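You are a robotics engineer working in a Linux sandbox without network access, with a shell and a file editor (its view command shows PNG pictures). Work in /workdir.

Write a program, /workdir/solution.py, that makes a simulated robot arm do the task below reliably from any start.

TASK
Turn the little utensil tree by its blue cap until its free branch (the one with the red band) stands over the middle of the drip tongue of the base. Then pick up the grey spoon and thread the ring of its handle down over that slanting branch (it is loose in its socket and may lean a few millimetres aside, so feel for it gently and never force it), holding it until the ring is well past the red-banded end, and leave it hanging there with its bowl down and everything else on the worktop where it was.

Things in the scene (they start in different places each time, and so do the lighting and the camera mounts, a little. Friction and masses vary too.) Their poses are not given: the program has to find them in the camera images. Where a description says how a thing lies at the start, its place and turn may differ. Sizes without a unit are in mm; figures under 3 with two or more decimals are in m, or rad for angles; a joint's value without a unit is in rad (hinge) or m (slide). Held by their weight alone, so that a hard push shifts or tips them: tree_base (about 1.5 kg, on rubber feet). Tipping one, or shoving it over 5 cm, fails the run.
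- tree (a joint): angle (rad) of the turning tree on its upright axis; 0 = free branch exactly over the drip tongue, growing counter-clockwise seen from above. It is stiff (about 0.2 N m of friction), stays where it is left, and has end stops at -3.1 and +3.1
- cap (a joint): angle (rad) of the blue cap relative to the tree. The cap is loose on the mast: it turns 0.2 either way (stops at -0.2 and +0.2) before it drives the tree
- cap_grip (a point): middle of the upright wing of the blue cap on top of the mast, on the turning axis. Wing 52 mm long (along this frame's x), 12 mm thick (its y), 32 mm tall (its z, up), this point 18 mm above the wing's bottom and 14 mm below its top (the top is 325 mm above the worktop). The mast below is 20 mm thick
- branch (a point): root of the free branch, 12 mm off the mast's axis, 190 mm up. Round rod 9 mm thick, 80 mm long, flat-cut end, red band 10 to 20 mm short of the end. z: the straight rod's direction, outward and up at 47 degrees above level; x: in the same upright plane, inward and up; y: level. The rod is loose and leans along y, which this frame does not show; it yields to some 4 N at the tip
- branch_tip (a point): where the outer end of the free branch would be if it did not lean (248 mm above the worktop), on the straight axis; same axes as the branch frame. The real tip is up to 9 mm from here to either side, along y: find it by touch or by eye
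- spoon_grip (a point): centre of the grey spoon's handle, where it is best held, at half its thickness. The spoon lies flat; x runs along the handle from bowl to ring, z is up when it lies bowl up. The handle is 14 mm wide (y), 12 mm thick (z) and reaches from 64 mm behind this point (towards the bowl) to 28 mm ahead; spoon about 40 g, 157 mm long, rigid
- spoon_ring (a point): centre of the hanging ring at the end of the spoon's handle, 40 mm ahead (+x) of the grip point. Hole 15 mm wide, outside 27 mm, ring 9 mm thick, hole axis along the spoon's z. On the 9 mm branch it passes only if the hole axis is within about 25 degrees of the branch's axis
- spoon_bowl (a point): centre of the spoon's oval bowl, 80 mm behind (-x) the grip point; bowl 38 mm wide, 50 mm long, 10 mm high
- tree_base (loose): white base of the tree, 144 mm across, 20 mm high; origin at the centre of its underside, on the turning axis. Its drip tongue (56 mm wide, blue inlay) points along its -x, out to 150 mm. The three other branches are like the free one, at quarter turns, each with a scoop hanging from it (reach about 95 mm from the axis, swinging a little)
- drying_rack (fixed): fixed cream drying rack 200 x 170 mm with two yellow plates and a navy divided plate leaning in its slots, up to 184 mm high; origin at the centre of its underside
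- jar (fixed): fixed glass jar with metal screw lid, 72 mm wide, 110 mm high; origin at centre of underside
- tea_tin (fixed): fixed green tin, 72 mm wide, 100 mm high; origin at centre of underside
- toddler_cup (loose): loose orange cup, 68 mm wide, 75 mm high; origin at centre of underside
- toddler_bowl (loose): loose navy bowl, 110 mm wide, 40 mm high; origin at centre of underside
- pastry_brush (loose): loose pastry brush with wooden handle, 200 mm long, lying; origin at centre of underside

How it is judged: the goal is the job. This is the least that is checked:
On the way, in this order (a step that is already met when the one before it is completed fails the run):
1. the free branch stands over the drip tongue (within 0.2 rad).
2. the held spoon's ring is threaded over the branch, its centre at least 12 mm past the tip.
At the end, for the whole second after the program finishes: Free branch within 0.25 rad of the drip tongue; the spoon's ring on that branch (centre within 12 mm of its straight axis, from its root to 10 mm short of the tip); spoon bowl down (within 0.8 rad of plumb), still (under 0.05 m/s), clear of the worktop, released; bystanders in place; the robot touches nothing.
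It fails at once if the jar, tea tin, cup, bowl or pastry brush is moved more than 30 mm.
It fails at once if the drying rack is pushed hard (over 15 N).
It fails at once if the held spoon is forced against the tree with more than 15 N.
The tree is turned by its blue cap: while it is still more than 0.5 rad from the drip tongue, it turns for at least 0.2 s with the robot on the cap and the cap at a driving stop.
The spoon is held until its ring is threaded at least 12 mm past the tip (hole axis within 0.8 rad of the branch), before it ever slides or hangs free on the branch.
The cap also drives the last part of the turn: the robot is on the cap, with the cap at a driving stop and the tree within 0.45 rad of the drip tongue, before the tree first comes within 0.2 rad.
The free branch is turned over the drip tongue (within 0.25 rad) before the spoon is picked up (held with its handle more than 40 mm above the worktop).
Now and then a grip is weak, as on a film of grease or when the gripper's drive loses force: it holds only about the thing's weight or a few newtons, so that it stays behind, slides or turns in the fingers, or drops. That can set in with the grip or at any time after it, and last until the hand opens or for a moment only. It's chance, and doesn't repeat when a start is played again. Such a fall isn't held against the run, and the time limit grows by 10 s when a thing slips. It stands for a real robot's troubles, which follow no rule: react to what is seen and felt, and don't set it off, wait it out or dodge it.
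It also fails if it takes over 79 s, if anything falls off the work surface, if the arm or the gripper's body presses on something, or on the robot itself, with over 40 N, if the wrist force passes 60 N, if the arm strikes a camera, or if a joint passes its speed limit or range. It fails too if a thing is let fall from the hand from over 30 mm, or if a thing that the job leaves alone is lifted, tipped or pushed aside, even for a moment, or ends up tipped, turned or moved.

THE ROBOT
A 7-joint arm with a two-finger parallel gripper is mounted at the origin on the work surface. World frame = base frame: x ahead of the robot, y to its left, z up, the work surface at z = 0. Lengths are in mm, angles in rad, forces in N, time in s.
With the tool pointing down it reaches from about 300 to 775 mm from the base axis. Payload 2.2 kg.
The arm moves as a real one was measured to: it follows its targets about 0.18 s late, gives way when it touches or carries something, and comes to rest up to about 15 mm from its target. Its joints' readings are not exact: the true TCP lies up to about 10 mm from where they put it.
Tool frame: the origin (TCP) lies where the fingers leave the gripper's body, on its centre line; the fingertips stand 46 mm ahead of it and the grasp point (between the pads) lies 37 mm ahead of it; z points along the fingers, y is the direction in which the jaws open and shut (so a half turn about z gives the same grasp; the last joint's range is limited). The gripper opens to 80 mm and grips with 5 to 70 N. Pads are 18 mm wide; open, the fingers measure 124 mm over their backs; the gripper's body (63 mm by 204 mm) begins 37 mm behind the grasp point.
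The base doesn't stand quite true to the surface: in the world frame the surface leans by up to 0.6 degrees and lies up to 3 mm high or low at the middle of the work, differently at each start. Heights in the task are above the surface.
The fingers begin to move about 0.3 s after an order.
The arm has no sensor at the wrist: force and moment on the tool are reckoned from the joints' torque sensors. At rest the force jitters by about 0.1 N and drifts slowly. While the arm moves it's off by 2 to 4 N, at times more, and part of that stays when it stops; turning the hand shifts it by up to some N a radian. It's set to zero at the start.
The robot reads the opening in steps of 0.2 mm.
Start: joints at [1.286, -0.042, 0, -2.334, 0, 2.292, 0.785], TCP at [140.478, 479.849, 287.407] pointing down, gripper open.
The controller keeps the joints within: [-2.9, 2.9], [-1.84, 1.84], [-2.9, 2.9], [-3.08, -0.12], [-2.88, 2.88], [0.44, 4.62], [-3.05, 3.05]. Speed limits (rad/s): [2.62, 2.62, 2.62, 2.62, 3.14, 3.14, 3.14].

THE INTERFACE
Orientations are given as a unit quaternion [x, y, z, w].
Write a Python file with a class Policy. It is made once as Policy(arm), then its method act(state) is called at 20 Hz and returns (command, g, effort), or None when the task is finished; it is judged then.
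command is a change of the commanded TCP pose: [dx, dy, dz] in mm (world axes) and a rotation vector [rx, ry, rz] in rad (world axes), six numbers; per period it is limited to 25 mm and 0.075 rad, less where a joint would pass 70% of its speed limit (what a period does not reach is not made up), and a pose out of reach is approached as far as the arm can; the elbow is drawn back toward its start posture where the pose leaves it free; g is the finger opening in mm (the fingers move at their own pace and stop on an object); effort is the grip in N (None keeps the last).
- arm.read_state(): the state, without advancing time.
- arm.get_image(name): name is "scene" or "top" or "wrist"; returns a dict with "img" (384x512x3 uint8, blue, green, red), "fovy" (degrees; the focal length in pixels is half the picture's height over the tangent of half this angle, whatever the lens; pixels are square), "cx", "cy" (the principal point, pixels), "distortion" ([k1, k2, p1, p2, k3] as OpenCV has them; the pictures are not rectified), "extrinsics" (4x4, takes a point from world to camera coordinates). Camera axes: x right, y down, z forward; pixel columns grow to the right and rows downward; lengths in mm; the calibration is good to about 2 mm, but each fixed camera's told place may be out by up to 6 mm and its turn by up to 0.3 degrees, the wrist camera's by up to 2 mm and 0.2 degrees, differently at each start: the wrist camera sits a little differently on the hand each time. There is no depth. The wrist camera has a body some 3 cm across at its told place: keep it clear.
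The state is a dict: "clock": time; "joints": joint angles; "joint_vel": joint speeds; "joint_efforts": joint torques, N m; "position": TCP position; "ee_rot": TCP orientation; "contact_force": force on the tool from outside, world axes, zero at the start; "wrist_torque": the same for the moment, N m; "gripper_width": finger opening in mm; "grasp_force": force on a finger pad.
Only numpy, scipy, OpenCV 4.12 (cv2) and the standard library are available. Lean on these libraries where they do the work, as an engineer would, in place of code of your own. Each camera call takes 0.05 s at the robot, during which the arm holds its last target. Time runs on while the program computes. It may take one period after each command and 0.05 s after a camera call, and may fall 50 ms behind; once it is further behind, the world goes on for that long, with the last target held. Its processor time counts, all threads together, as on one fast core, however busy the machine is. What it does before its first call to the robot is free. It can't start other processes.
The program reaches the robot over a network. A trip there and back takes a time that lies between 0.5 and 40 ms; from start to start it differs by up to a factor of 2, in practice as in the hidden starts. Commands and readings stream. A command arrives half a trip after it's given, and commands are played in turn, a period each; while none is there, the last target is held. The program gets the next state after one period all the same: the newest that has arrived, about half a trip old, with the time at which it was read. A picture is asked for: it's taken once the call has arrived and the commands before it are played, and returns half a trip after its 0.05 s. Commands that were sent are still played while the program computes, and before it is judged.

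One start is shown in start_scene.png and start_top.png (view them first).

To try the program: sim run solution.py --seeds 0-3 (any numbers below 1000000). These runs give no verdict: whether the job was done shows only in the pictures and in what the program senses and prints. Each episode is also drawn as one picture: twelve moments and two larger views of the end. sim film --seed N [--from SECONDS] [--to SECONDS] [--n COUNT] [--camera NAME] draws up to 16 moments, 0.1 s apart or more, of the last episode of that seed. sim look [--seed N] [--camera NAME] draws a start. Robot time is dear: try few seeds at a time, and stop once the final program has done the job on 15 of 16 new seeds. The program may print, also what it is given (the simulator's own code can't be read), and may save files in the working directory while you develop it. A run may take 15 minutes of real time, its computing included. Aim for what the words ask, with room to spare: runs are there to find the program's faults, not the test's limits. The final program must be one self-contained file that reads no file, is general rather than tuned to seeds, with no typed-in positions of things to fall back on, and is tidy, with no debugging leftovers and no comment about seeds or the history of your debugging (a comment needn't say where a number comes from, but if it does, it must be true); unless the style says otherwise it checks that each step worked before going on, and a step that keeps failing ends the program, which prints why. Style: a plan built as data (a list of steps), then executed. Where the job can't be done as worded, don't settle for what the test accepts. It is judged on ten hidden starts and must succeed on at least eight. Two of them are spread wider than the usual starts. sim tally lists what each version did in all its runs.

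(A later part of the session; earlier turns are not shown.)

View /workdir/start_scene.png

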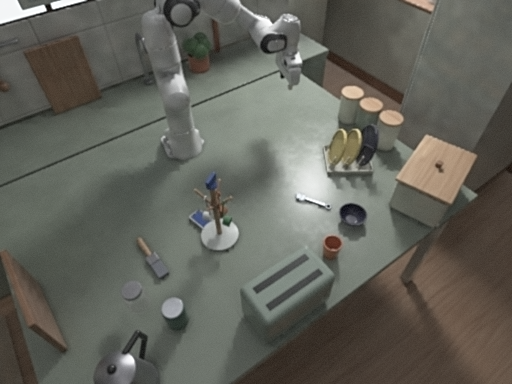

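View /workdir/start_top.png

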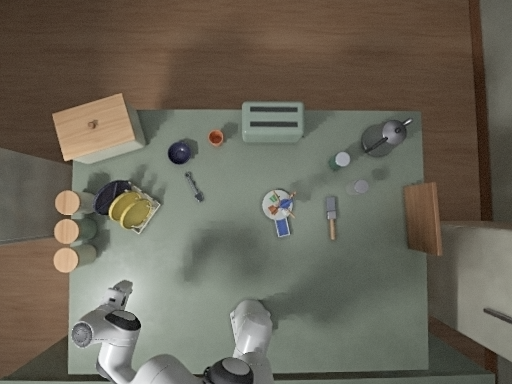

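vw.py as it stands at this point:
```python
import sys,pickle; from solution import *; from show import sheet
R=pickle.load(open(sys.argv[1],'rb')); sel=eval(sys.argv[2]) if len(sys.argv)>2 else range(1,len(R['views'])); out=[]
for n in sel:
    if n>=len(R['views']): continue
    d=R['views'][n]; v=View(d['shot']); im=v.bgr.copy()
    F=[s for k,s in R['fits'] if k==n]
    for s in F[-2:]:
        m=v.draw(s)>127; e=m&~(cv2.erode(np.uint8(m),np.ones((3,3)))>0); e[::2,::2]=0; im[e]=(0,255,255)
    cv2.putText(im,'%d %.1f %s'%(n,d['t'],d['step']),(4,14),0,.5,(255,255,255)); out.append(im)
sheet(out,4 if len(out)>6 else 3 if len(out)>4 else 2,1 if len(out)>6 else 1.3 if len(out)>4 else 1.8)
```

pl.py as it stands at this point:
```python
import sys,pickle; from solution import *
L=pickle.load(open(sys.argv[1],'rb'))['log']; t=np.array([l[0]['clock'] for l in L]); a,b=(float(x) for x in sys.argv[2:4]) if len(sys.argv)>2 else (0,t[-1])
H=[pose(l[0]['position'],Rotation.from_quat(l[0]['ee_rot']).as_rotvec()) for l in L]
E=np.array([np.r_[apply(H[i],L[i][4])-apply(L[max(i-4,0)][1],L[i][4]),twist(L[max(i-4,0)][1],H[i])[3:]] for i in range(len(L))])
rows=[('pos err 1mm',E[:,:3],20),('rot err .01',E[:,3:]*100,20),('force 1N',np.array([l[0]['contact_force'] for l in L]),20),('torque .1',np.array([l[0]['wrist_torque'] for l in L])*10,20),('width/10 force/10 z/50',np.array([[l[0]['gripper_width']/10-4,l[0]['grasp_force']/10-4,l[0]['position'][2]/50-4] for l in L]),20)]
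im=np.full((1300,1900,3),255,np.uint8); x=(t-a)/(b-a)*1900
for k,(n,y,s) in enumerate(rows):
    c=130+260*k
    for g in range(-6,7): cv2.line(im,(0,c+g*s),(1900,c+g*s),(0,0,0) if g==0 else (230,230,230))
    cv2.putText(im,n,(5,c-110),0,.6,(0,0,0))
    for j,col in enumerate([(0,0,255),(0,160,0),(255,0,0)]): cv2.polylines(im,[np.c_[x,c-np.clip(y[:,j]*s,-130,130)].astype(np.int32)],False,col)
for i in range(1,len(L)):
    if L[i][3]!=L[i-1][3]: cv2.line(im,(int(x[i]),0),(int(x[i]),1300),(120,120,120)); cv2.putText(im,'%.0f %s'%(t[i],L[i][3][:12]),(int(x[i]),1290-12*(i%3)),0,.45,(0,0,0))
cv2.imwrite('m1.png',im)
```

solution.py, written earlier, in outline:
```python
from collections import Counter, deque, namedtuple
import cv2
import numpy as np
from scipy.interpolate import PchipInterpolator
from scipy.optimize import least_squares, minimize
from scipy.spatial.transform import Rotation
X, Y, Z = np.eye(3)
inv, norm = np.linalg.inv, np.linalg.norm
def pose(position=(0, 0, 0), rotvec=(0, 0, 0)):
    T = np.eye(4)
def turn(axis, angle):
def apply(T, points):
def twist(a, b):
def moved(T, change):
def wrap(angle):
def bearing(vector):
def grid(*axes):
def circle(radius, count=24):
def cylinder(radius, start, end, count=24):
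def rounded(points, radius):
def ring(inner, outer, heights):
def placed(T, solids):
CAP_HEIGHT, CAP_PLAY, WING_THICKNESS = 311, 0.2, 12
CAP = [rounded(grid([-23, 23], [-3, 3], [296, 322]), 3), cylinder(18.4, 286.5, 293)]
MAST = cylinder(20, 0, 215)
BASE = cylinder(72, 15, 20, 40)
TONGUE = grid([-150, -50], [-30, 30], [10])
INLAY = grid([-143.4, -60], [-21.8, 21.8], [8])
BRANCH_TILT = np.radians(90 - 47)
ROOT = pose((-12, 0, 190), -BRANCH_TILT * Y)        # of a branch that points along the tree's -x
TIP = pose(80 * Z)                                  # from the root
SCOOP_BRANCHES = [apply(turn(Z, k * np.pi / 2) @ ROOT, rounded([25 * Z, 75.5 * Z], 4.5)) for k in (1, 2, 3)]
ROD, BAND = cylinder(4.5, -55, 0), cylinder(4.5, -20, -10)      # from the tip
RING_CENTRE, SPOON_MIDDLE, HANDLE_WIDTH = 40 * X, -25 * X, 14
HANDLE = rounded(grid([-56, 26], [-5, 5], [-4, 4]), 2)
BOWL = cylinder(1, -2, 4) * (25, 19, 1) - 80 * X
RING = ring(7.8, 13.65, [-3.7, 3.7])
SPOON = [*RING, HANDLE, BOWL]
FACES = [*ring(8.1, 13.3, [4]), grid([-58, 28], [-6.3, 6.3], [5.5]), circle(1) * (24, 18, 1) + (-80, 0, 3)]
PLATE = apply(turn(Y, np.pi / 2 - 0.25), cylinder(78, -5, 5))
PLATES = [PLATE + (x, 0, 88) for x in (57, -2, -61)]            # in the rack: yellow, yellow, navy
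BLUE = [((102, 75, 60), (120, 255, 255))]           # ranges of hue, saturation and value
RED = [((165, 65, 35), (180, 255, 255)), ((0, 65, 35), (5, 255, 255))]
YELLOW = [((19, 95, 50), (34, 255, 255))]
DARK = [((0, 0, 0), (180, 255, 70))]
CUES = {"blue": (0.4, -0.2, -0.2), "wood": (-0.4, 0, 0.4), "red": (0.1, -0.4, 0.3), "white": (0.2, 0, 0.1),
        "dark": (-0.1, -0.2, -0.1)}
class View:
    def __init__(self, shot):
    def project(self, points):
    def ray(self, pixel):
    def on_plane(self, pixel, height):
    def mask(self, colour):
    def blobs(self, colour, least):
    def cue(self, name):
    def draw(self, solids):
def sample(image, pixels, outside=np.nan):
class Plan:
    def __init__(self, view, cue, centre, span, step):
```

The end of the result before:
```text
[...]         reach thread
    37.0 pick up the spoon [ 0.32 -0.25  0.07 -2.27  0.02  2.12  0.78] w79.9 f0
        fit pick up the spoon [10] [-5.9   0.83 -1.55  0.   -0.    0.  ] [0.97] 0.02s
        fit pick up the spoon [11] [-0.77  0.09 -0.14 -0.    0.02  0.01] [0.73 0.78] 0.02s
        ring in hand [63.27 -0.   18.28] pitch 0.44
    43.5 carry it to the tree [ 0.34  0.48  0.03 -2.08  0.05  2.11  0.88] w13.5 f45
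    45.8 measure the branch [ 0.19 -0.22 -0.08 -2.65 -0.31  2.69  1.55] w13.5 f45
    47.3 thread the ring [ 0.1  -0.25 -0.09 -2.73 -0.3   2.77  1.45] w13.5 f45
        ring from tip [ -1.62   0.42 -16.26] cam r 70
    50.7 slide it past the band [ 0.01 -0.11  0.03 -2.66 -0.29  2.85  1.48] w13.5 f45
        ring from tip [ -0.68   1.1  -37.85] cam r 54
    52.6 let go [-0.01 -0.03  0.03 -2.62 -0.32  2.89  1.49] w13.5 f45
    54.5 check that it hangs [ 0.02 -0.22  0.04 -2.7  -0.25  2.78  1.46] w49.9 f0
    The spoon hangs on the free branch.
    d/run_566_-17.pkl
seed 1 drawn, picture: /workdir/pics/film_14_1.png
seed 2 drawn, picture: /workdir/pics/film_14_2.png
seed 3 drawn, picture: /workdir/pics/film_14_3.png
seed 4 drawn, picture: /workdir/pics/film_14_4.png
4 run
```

```bash
cd /workdir; python3 vw.py d/run_608_-54.pkl "[9,10,11]"; cp m.png m0.png; python3 vw.py d/run_566_-17.pkl "[7,8,9]"; cp m.png m2.png; python3 vw.py d/run_663_-267.pkl "[8,9,10,11,12,13]"; python3 pl.py d/run_663_-267.pkl 29 60; python3 -c "
import cv2,numpy as np
cv2.imwrite('m0.png',cv2.resize(np.hstack([cv2.imread('m0.png'),cv2.imread('m2.png')]),None,fx=.53,fy=.53))"
```

View /workdir/m0.png

View /workdir/m.png

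View /workdir/m1.png

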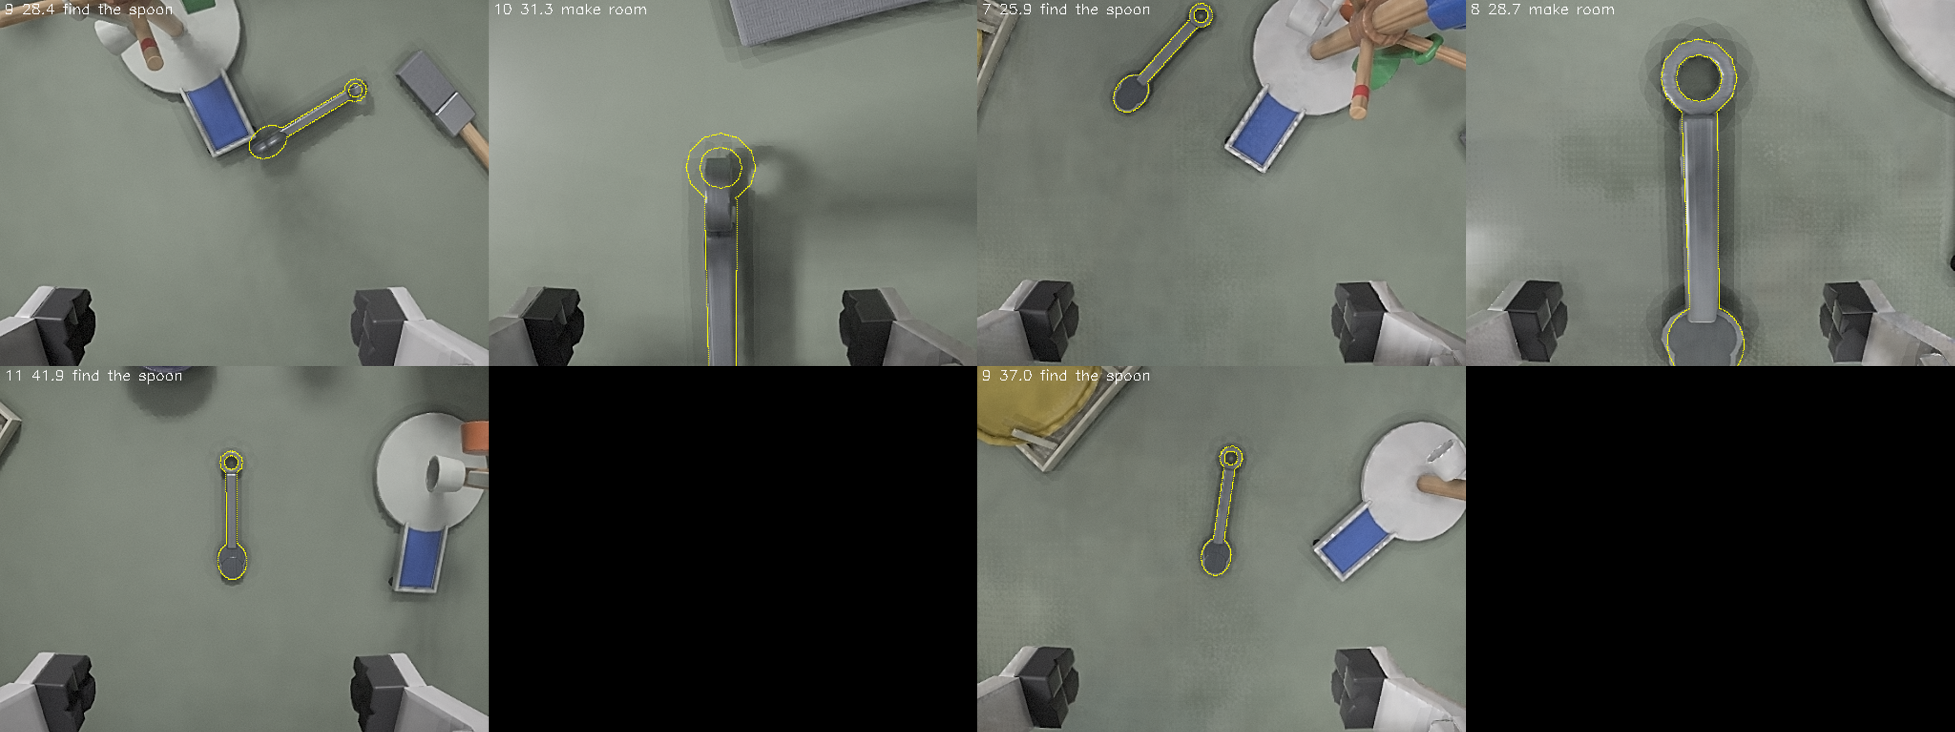

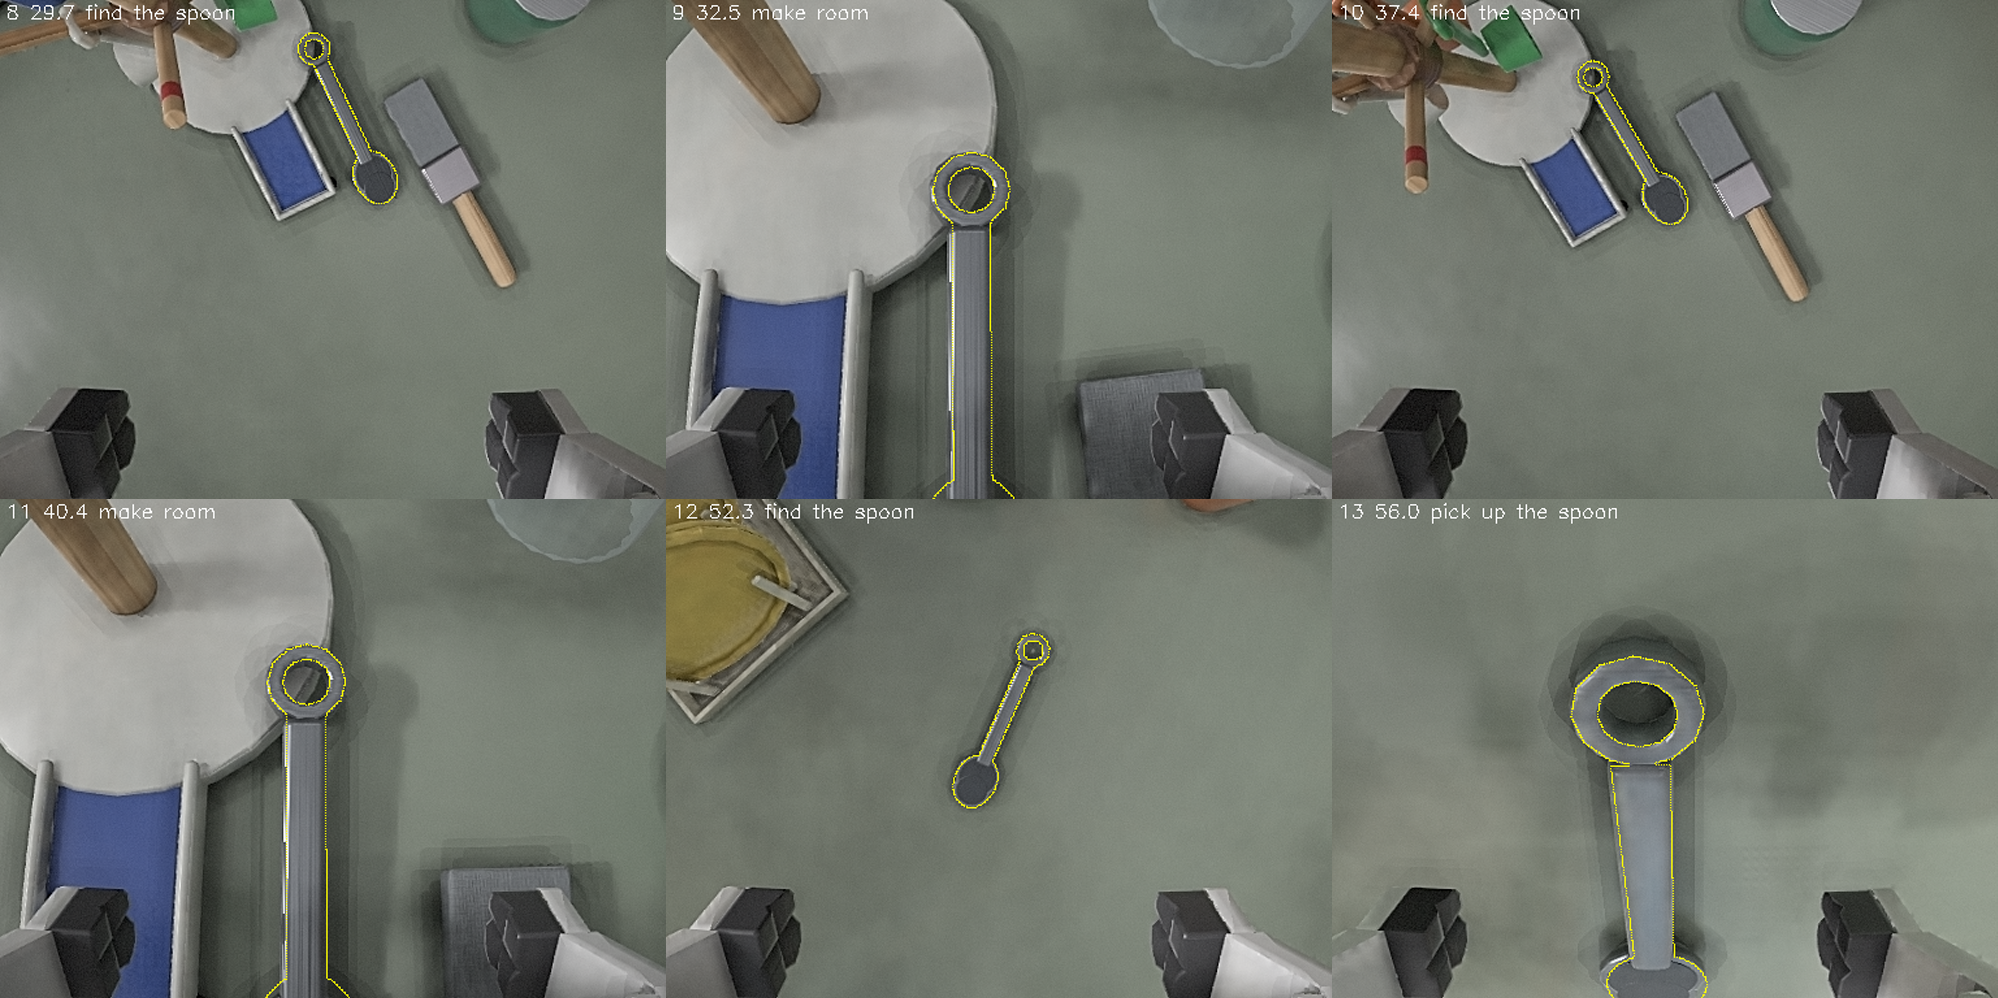

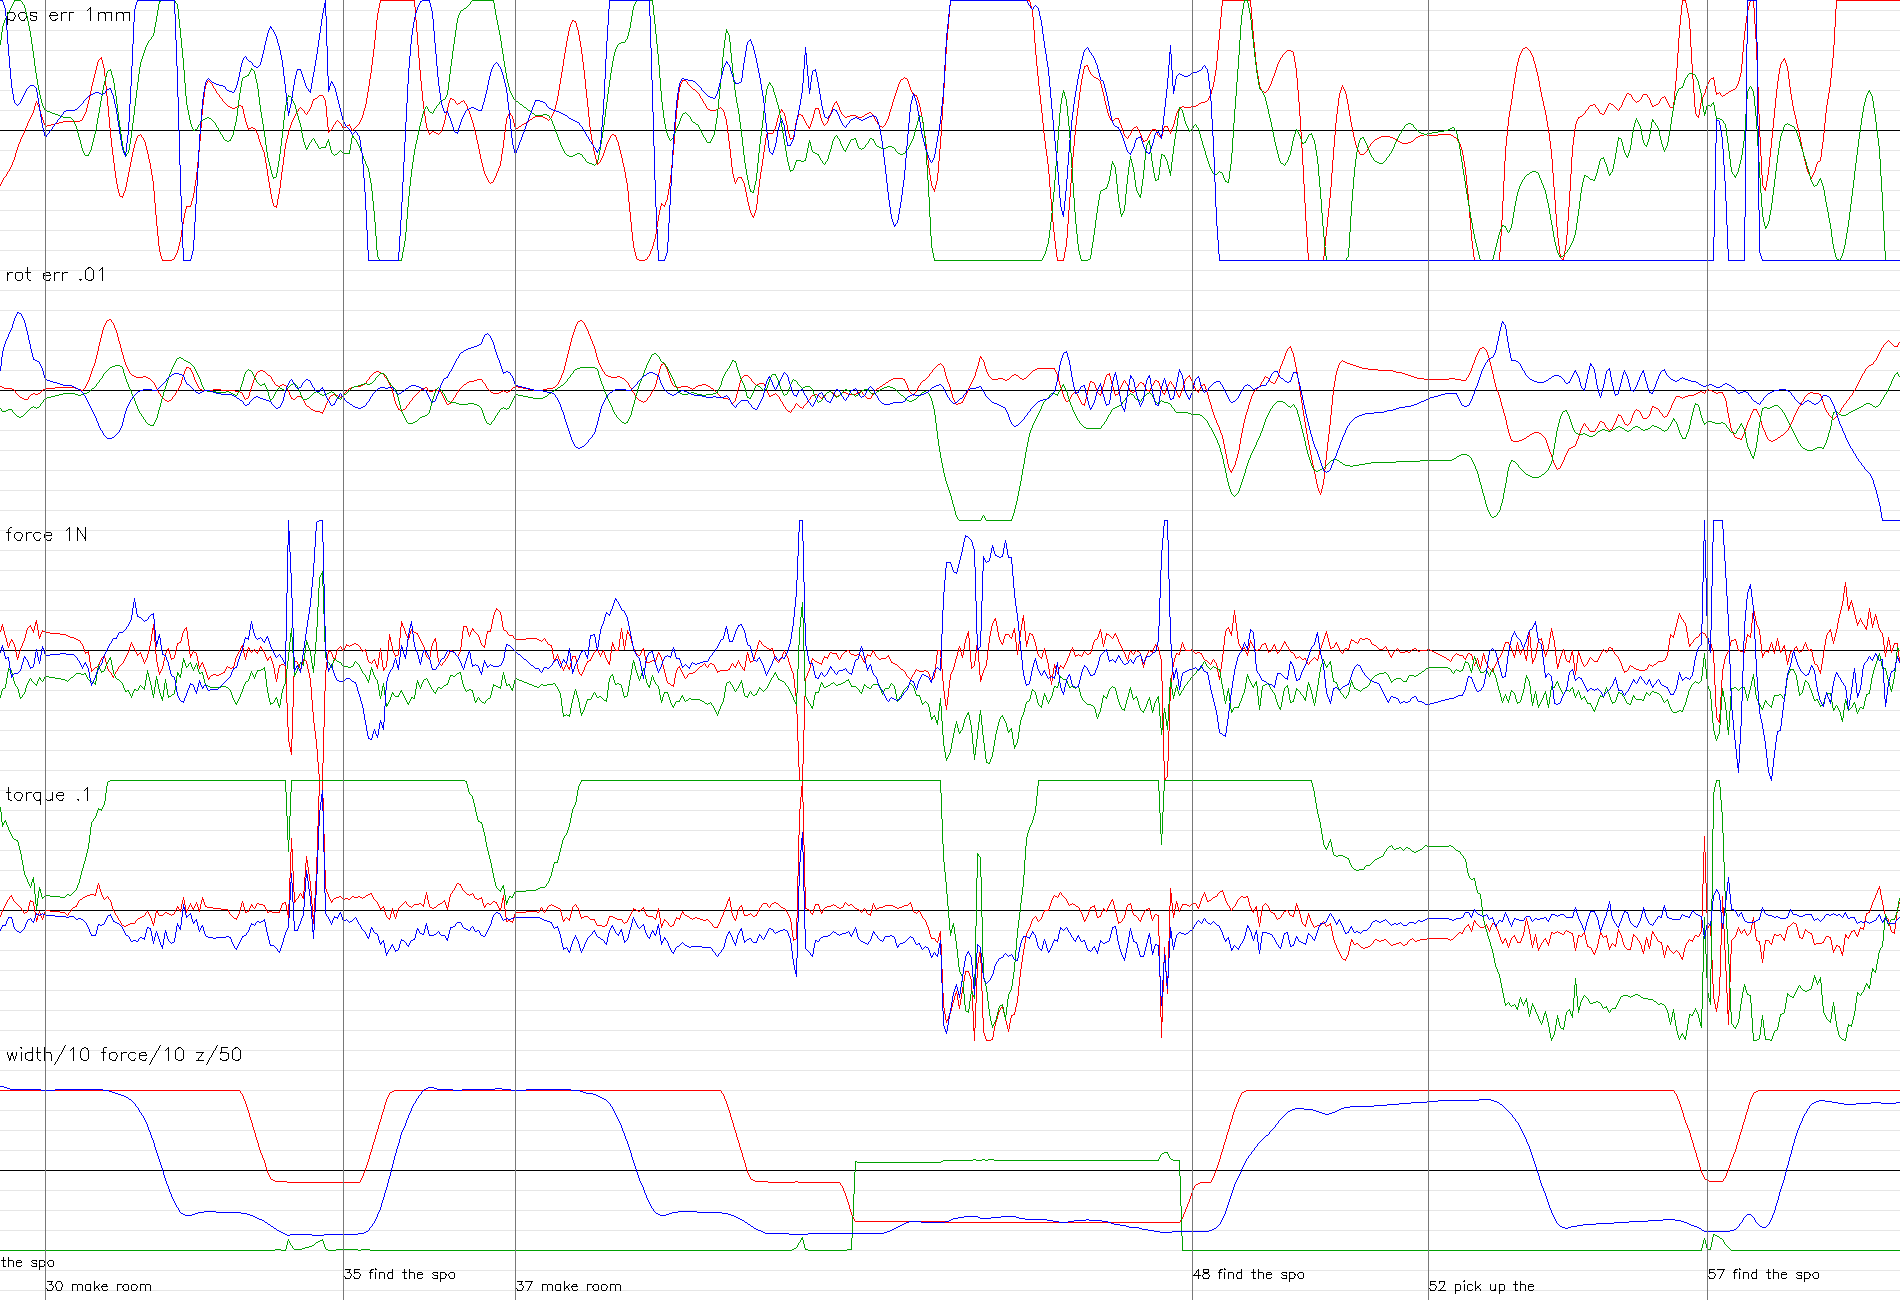

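```bash
cd /workdir; sim film --seed 3 --from 42 --to 51 --n 12 --camera scene; python3 - <<'E'
from solution import *; import pickle
np.set_printoptions(precision=2,suppress=True,linewidth=200)
L=pickle.load(open('d/run_663_-267.pkl','rb'))['log']
for i in range(1,len(L)):
    st,T,C=L[i][:3]
    if 48.3<st['clock']<51.5 and i%2==0 or 43.5<st['clock']<46.2 and i%4==0:
        J=jacobian(st['joints']); print('%.2f'%st['clock'],st['joints'],st['joint_vel'],np.linalg.pinv(J)@(twist(L[i-1][2],C)*METRES)/.05,(C[:3,3]-st['position']).round(),st['contact_force'].round())
E
```

```text
picture: /workdir/pics/part_0_3.png
43.70 [-0.57  0.7   0.06 -1.91  1.95  2.83 -1.58] [ 0.03 -0.2  -0.02 -0.11 -0.14  0.    0.19] [ 0.04 -0.01 -0.1  -0.04  0.42 -0.17 -0.76] [-6.  2. 17.] [-1. -2. -2.]
43.90 [-0.56  0.67  0.05 -1.92  1.94  2.83 -1.57] [ 0.04 -0.01 -0.03 -0.02  0.   -0.    0.03] [ 0.09 -0.5   0.1  -0.43 -0.38  0.33  0.47] [-3.  9.  7.] [-1. -2. -2.]
44.10 [-0.55  0.67  0.05 -1.93  1.9   2.85 -1.51] [ 0.14 -0.01 -0.   -0.08 -0.63  0.28  0.71] [ 0.41 -0.09  0.23 -0.19 -1.26  1.01  1.56] [ 3. 35. 10.] [-1. -3. -1.]
44.30 [-0.49  0.67  0.05 -1.97  1.63  2.94 -1.21] [ 0.46 -0.07 -0.02 -0.28 -1.8   0.45  2.11] [ 0.45 -0.09 -0.11 -0.3  -1.22  0.41  1.49] [ 3. 52. 10.] [-0. -4. -1.]
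44.50 [-0.35  0.64 -0.02 -2.03  1.28  2.99 -0.78] [ 0.87 -0.19 -0.58 -0.34 -1.52 -0.01  1.97] [ 0.9  -0.12 -0.68 -0.35 -1.21 -0.14  1.65] [-7. 48.  3.] [-1. -5.  4.]
44.70 [-0.19  0.61 -0.13 -2.09  1.04  2.96 -0.46] [ 0.76 -0.13 -0.57 -0.27 -1.12 -0.29  1.43] [ 1.22 -0.11 -0.94 -0.32 -1.07 -0.37  1.62] [-13.  52.  -4.] [-0. -4.  5.]
44.90 [-0.03  0.59 -0.24 -2.14  0.82  2.88 -0.18] [ 0.84 -0.09 -0.58 -0.19 -1.03 -0.45  1.42] [ 1.04 -0.1  -0.62 -0.26 -0.66 -0.3   1.2 ] [-13.  69.  -5.] [-1. -5.  5.]
45.10 [ 0.13  0.58 -0.33 -2.17  0.65  2.8   0.09] [ 0.76 -0.07 -0.31 -0.1  -0.67 -0.26  1.16] [ 0.68 -0.09 -0.19 -0.2  -0.23 -0.08  0.71] [-11.  71.   1.] [-1. -6.  4.]
45.30 [ 0.26  0.56 -0.36 -2.19  0.54  2.75  0.28] [ 0.48 -0.12 -0.01 -0.1  -0.37 -0.14  0.81] [ 0.46 -0.1   0.3  -0.44  0.36  0.99  0.32] [-15.  71.  -5.] [ 1. -3.  5.]
45.50 [ 0.34  0.54 -0.35 -2.22  0.5   2.77  0.42] [ 0.31 -0.09  0.29 -0.22 -0.    0.46  0.56] [ 0.43 -0.25  0.43 -0.65  0.5   1.32  0.2 ] [-22.  86.  -6.] [ 1. -4.  5.]
45.70 [ 0.4   0.53 -0.26 -2.29  0.51  2.94  0.53] [ 0.35 -0.    0.55 -0.42  0.16  1.22  0.53] [ 0.34 -0.08  0.53 -0.53  0.52  1.55  0.19] [-28.  88.   1.] [ 2. -3. -1.]
45.90 [ 0.5   0.54 -0.16 -2.37  0.55  3.22  0.64] [ 0.6   0.15  0.32 -0.29  0.21  1.43  0.59] [ 0.32  0.16  0.36 -0.2   0.29  1.26  0.29] [-19.  68.  -5.] [ 0. -2. -0.]
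46.10 [ 0.64  0.6  -0.14 -2.39  0.61  3.48  0.75] [ 0.7   0.37 -0.    0.    0.29  1.01  0.44] [ 0.2   0.08 -0.05 -0.01 -0.    0.29 -0.08] [ 2. 35. -3.] [-1. -3. -1.]
48.40 [ 0.84  0.75 -0.29 -2.35  0.44  3.6   1.06] [ 0.04  0.   -0.04 -0.   -0.01  0.    0.  ] [-0.09  0.04  0.09  0.17  0.07 -0.07  0.18] [ 1.  5. -1.] [-0. -2. -1.]
48.50 [ 0.85  0.75 -0.3  -2.35  0.43  3.6   1.06] [ 0.04  0.01 -0.06 -0.02 -0.11  0.    0.  ] [ 0.17 -0.13 -0.17 -0.19  0.04 -0.02 -0.18] [-3.  5.  5.] [-0. -1. -1.]
48.60 [ 0.85  0.75 -0.3  -2.35  0.43  3.6   1.07] [ 0.03 -0.   -0.03 -0.   -0.01 -0.    0.14] [ 0.14 -0.32 -0.13 -0.16  0.07 -0.16 -0.11] [-3.  4. 14.] [-0. -1. -1.]
48.70 [ 0.86  0.75 -0.31 -2.36  0.43  3.6   1.07] [ 0.17 -0.   -0.18 -0.03 -0.   -0.02 -0.  ] [ 0.34 -0.75 -0.33 -0.39  0.17 -0.38 -0.26] [-3.  5. 35.] [-1. -1. -1.]
48.80 [ 0.88  0.75 -0.33 -2.36  0.43  3.6   1.07] [ 0.27 -0.13 -0.28 -0.08  0.   -0.12  0.  ] [ 0.57 -1.2  -0.55 -0.61  0.27 -0.62 -0.43] [-4.  6. 69.] [-0. -1. -3.]
48.90 [ 0.92  0.72 -0.38 -2.37  0.43  3.58  1.07] [ 0.56 -0.43 -0.6  -0.17  0.01 -0.37  0.  ] [ 0.72 -1.33 -0.71 -0.65  0.32 -0.73 -0.52] [ -7.   6. 102.] [-1. -1. -4.]
49.00 [ 1.    0.66 -0.46 -2.39  0.45  3.52  1.06] [ 1.18 -0.75 -1.21 -0.22  0.42 -0.77 -0.4 ] [ 0.96 -1.28 -0.97 -0.57  0.37 -0.82 -0.6 ] [-13.   6. 121.] [ 1. -3. -4.]
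49.10 [ 1.15  0.58 -0.61 -2.42  0.5   3.43  1.  ] [ 1.68 -0.83 -1.67 -0.2   0.57 -1.01 -0.58] [ 1.18 -0.93 -1.23 -0.35  0.34 -0.77 -0.53] [-20.   4. 121.] [ 1. -3. -2.]
49.20 [ 1.33  0.51 -0.79 -2.44  0.55  3.33  0.95] [ 1.83 -0.67 -1.8  -0.2   0.35 -0.93 -0.4 ] [ 1.02 -0.45 -1.09 -0.14  0.13 -0.54 -0.27] [-20.  -1. 104.] [ 0. -3. -0.]
49.30 [ 1.51  0.45 -0.97 -2.46  0.57  3.24  0.93] [ 1.75 -0.39 -1.8  -0.21  0.07 -0.75 -0.15] [ 0.99 -0.23 -1.1  -0.05  0.   -0.47 -0.12] [-15.  -5.  92.] [ 0. -2.  0.]
49.40 [ 1.67  0.43 -1.14 -2.48  0.57  3.17  0.92] [ 1.56 -0.17 -1.66 -0.16 -0.   -0.61 -0.04] [ 1.02 -0.08 -1.14  0.   -0.06 -0.48 -0.03] [-9. -4. 85.] [ 0. -2.  1.]
49.50 [ 1.82  0.42 -1.3  -2.49  0.57  3.12  0.91] [ 1.27 -0.03 -1.39 -0.07 -0.05 -0.54 -0.09] [ 1.32  0.17 -1.38  0.03  0.11 -0.6   0.26] [ 1.  5. 84.] [-0. -2. -1.]
49.60 [ 1.92  0.42 -1.41 -2.49  0.56  3.07  0.91] [ 0.82  0.01 -0.94  0.04 -0.09 -0.48  0.  ] [ 1.21  0.02 -1.42  0.03 -0.2  -0.59 -0.27] [ 3.  4. 90.] [ 0. -2. -2.]
49.70 [ 2.    0.42 -1.51 -2.48  0.55  3.02  0.91] [ 0.81  0.06 -1.    0.05 -0.23 -0.5   0.  ] [ 1.12  0.17 -1.27  0.08 -0.   -0.61 -0.04] [ 2.  5. 97.] [-0. -2. -2.]
49.80 [ 2.08  0.43 -1.61 -2.48  0.53  2.97  0.91] [ 0.83  0.1  -1.03  0.11 -0.16 -0.55 -0.  ] [ 0.55  0.1  -0.64  0.06  0.02 -0.34 -0.07] [ 1.  6. 94.] [ 0. -2. -2.]
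49.90 [ 2.16  0.44 -1.71 -2.46  0.52  2.91  0.91] [ 0.7   0.13 -0.87  0.15 -0.   -0.5   0.  ] [ 0.14  0.01 -0.15  0.01  0.01 -0.09 -0.04] [-0.  7. 79.] [-0. -3. -1.]
50.00 [ 2.22  0.45 -1.78 -2.45  0.52  2.87  0.91] [ 0.42  0.12 -0.53  0.11  0.   -0.32 -0.01] [ 0.01 -0.36 -0.16  0.21 -0.19 -0.46 -0.37] [ 2.  7. 62.] [ 0. -2. -1.]
50.10 [ 2.25  0.46 -1.81 -2.44  0.51  2.84  0.9 ] [ 0.14  0.06 -0.2   0.08 -0.11 -0.27 -0.11] [-0.01 -0.64 -0.26  0.41 -0.37 -0.83 -0.7 ] [10.  6. 51.] [-0. -3. -1.]
50.20 [ 2.25  0.46 -1.83 -2.43  0.5   2.8   0.88] [-0.   -0.06 -0.11  0.17 -0.11 -0.57 -0.36] [-0.07 -0.77 -0.27  0.55 -0.51 -1.12 -0.88] [18.  5. 49.] [-0. -2. -1.]
50.30 [ 2.25  0.45 -1.84 -2.4   0.48  2.73  0.84] [-0.08 -0.29 -0.09  0.36 -0.33 -0.95 -0.52] [-0.22 -0.7  -0.13  0.61 -0.59 -1.19 -0.82] [25.  5. 51.] [-0. -3. -1.]
50.40 [ 2.23  0.41 -1.84 -2.36  0.44  2.62  0.78] [-0.4  -0.52  0.15  0.61 -0.64 -1.25 -0.51] [-0.34 -0.51  0.09  0.53 -0.55 -0.96 -0.56] [31.  1. 53.] [-1. -2.  0.]
50.50 [ 2.16  0.34 -1.79 -2.29  0.35  2.49  0.74] [-1.13 -0.76  0.91  0.77 -0.99 -1.22 -0.25] [-0.05 -0.22  0.02  0.26 -0.24 -0.57 -0.31] [26.  2. 58.] [-1. -2.  1.]
50.60 [ 2.01  0.26 -1.66 -2.21  0.26  2.39  0.72] [-1.62 -0.76  1.45  0.61 -0.63 -0.79 -0.27] [ 0.03 -0.04 -0.07  0.09 -0.08 -0.23 -0.13] [17.  4. 66.] [ 0. -0. -1.]
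50.70 [ 1.87  0.2  -1.54 -2.16  0.23  2.32  0.69] [-1.2  -0.47  1.02  0.43 -0.19 -0.54 -0.4 ] [ 0.39  0.31 -0.34  0.03  0.17 -0.13  0.77] [ 8. 11. 69.] [ 0. -1. -3.]
50.80 [ 1.78  0.16 -1.46 -2.13  0.21  2.28  0.66] [-0.52 -0.34  0.47  0.26 -0.31 -0.28 -0.01] [ 0.25 -0.07 -0.22 -0.01 -0.13 -0.01  0.1 ] [ 1. 16. 65.] [ 0. -2. -2.]
50.90 [ 1.75  0.13 -1.43 -2.11  0.17  2.26  0.68] [-0.16 -0.32  0.28  0.11 -0.44 -0.09  0.26] [ 0.12 -0.06 -0.1   0.   -0.1  -0.02  0.08] [-2. 16. 59.] [-0. -2. -2.]
51.00 [ 1.74  0.1  -1.4  -2.1   0.13  2.26  0.71] [-0.22 -0.26  0.37  0.02 -0.38 -0.02  0.3 ] [ 0.08 -0.06 -0.07  0.01 -0.1  -0.02  0.07] [-1. 11. 57.] [ 0. -2. -2.]
51.10 [ 1.71  0.08 -1.36 -2.1   0.09  2.26  0.73] [-0.34 -0.17  0.44 -0.   -0.24 -0.    0.19] [ 0.05 -0.06 -0.04  0.01 -0.11 -0.03  0.07] [ 0.  7. 57.] [ 0. -2. -1.]
51.20 [ 1.67  0.06 -1.31 -2.1   0.08  2.26  0.75] [-0.42 -0.11  0.45  0.01 -0.16 -0.01  0.11] [ 0.04 -0.06 -0.02  0.01 -0.11 -0.03  0.07] [ 1.  5. 58.] [ 1. -2. -1.]
51.30 [ 1.63  0.05 -1.27 -2.1   0.06  2.25  0.75] [-0.44 -0.08  0.45  0.02 -0.12 -0.03  0.06] [ 0.03 -0.05 -0.01  0.01 -0.1  -0.03  0.07] [ 0.  5. 59.] [ 1. -2. -1.]
51.40 [ 1.58  0.05 -1.22 -2.1   0.05  2.25  0.76] [-0.43 -0.07  0.44  0.03 -0.1  -0.03  0.05] [ 0.02 -0.04 -0.01  0.01 -0.09 -0.03  0.06] [-0.  6. 59.] [ 0. -1. -2.]
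```

View /workdir/pics/part_0_3.png

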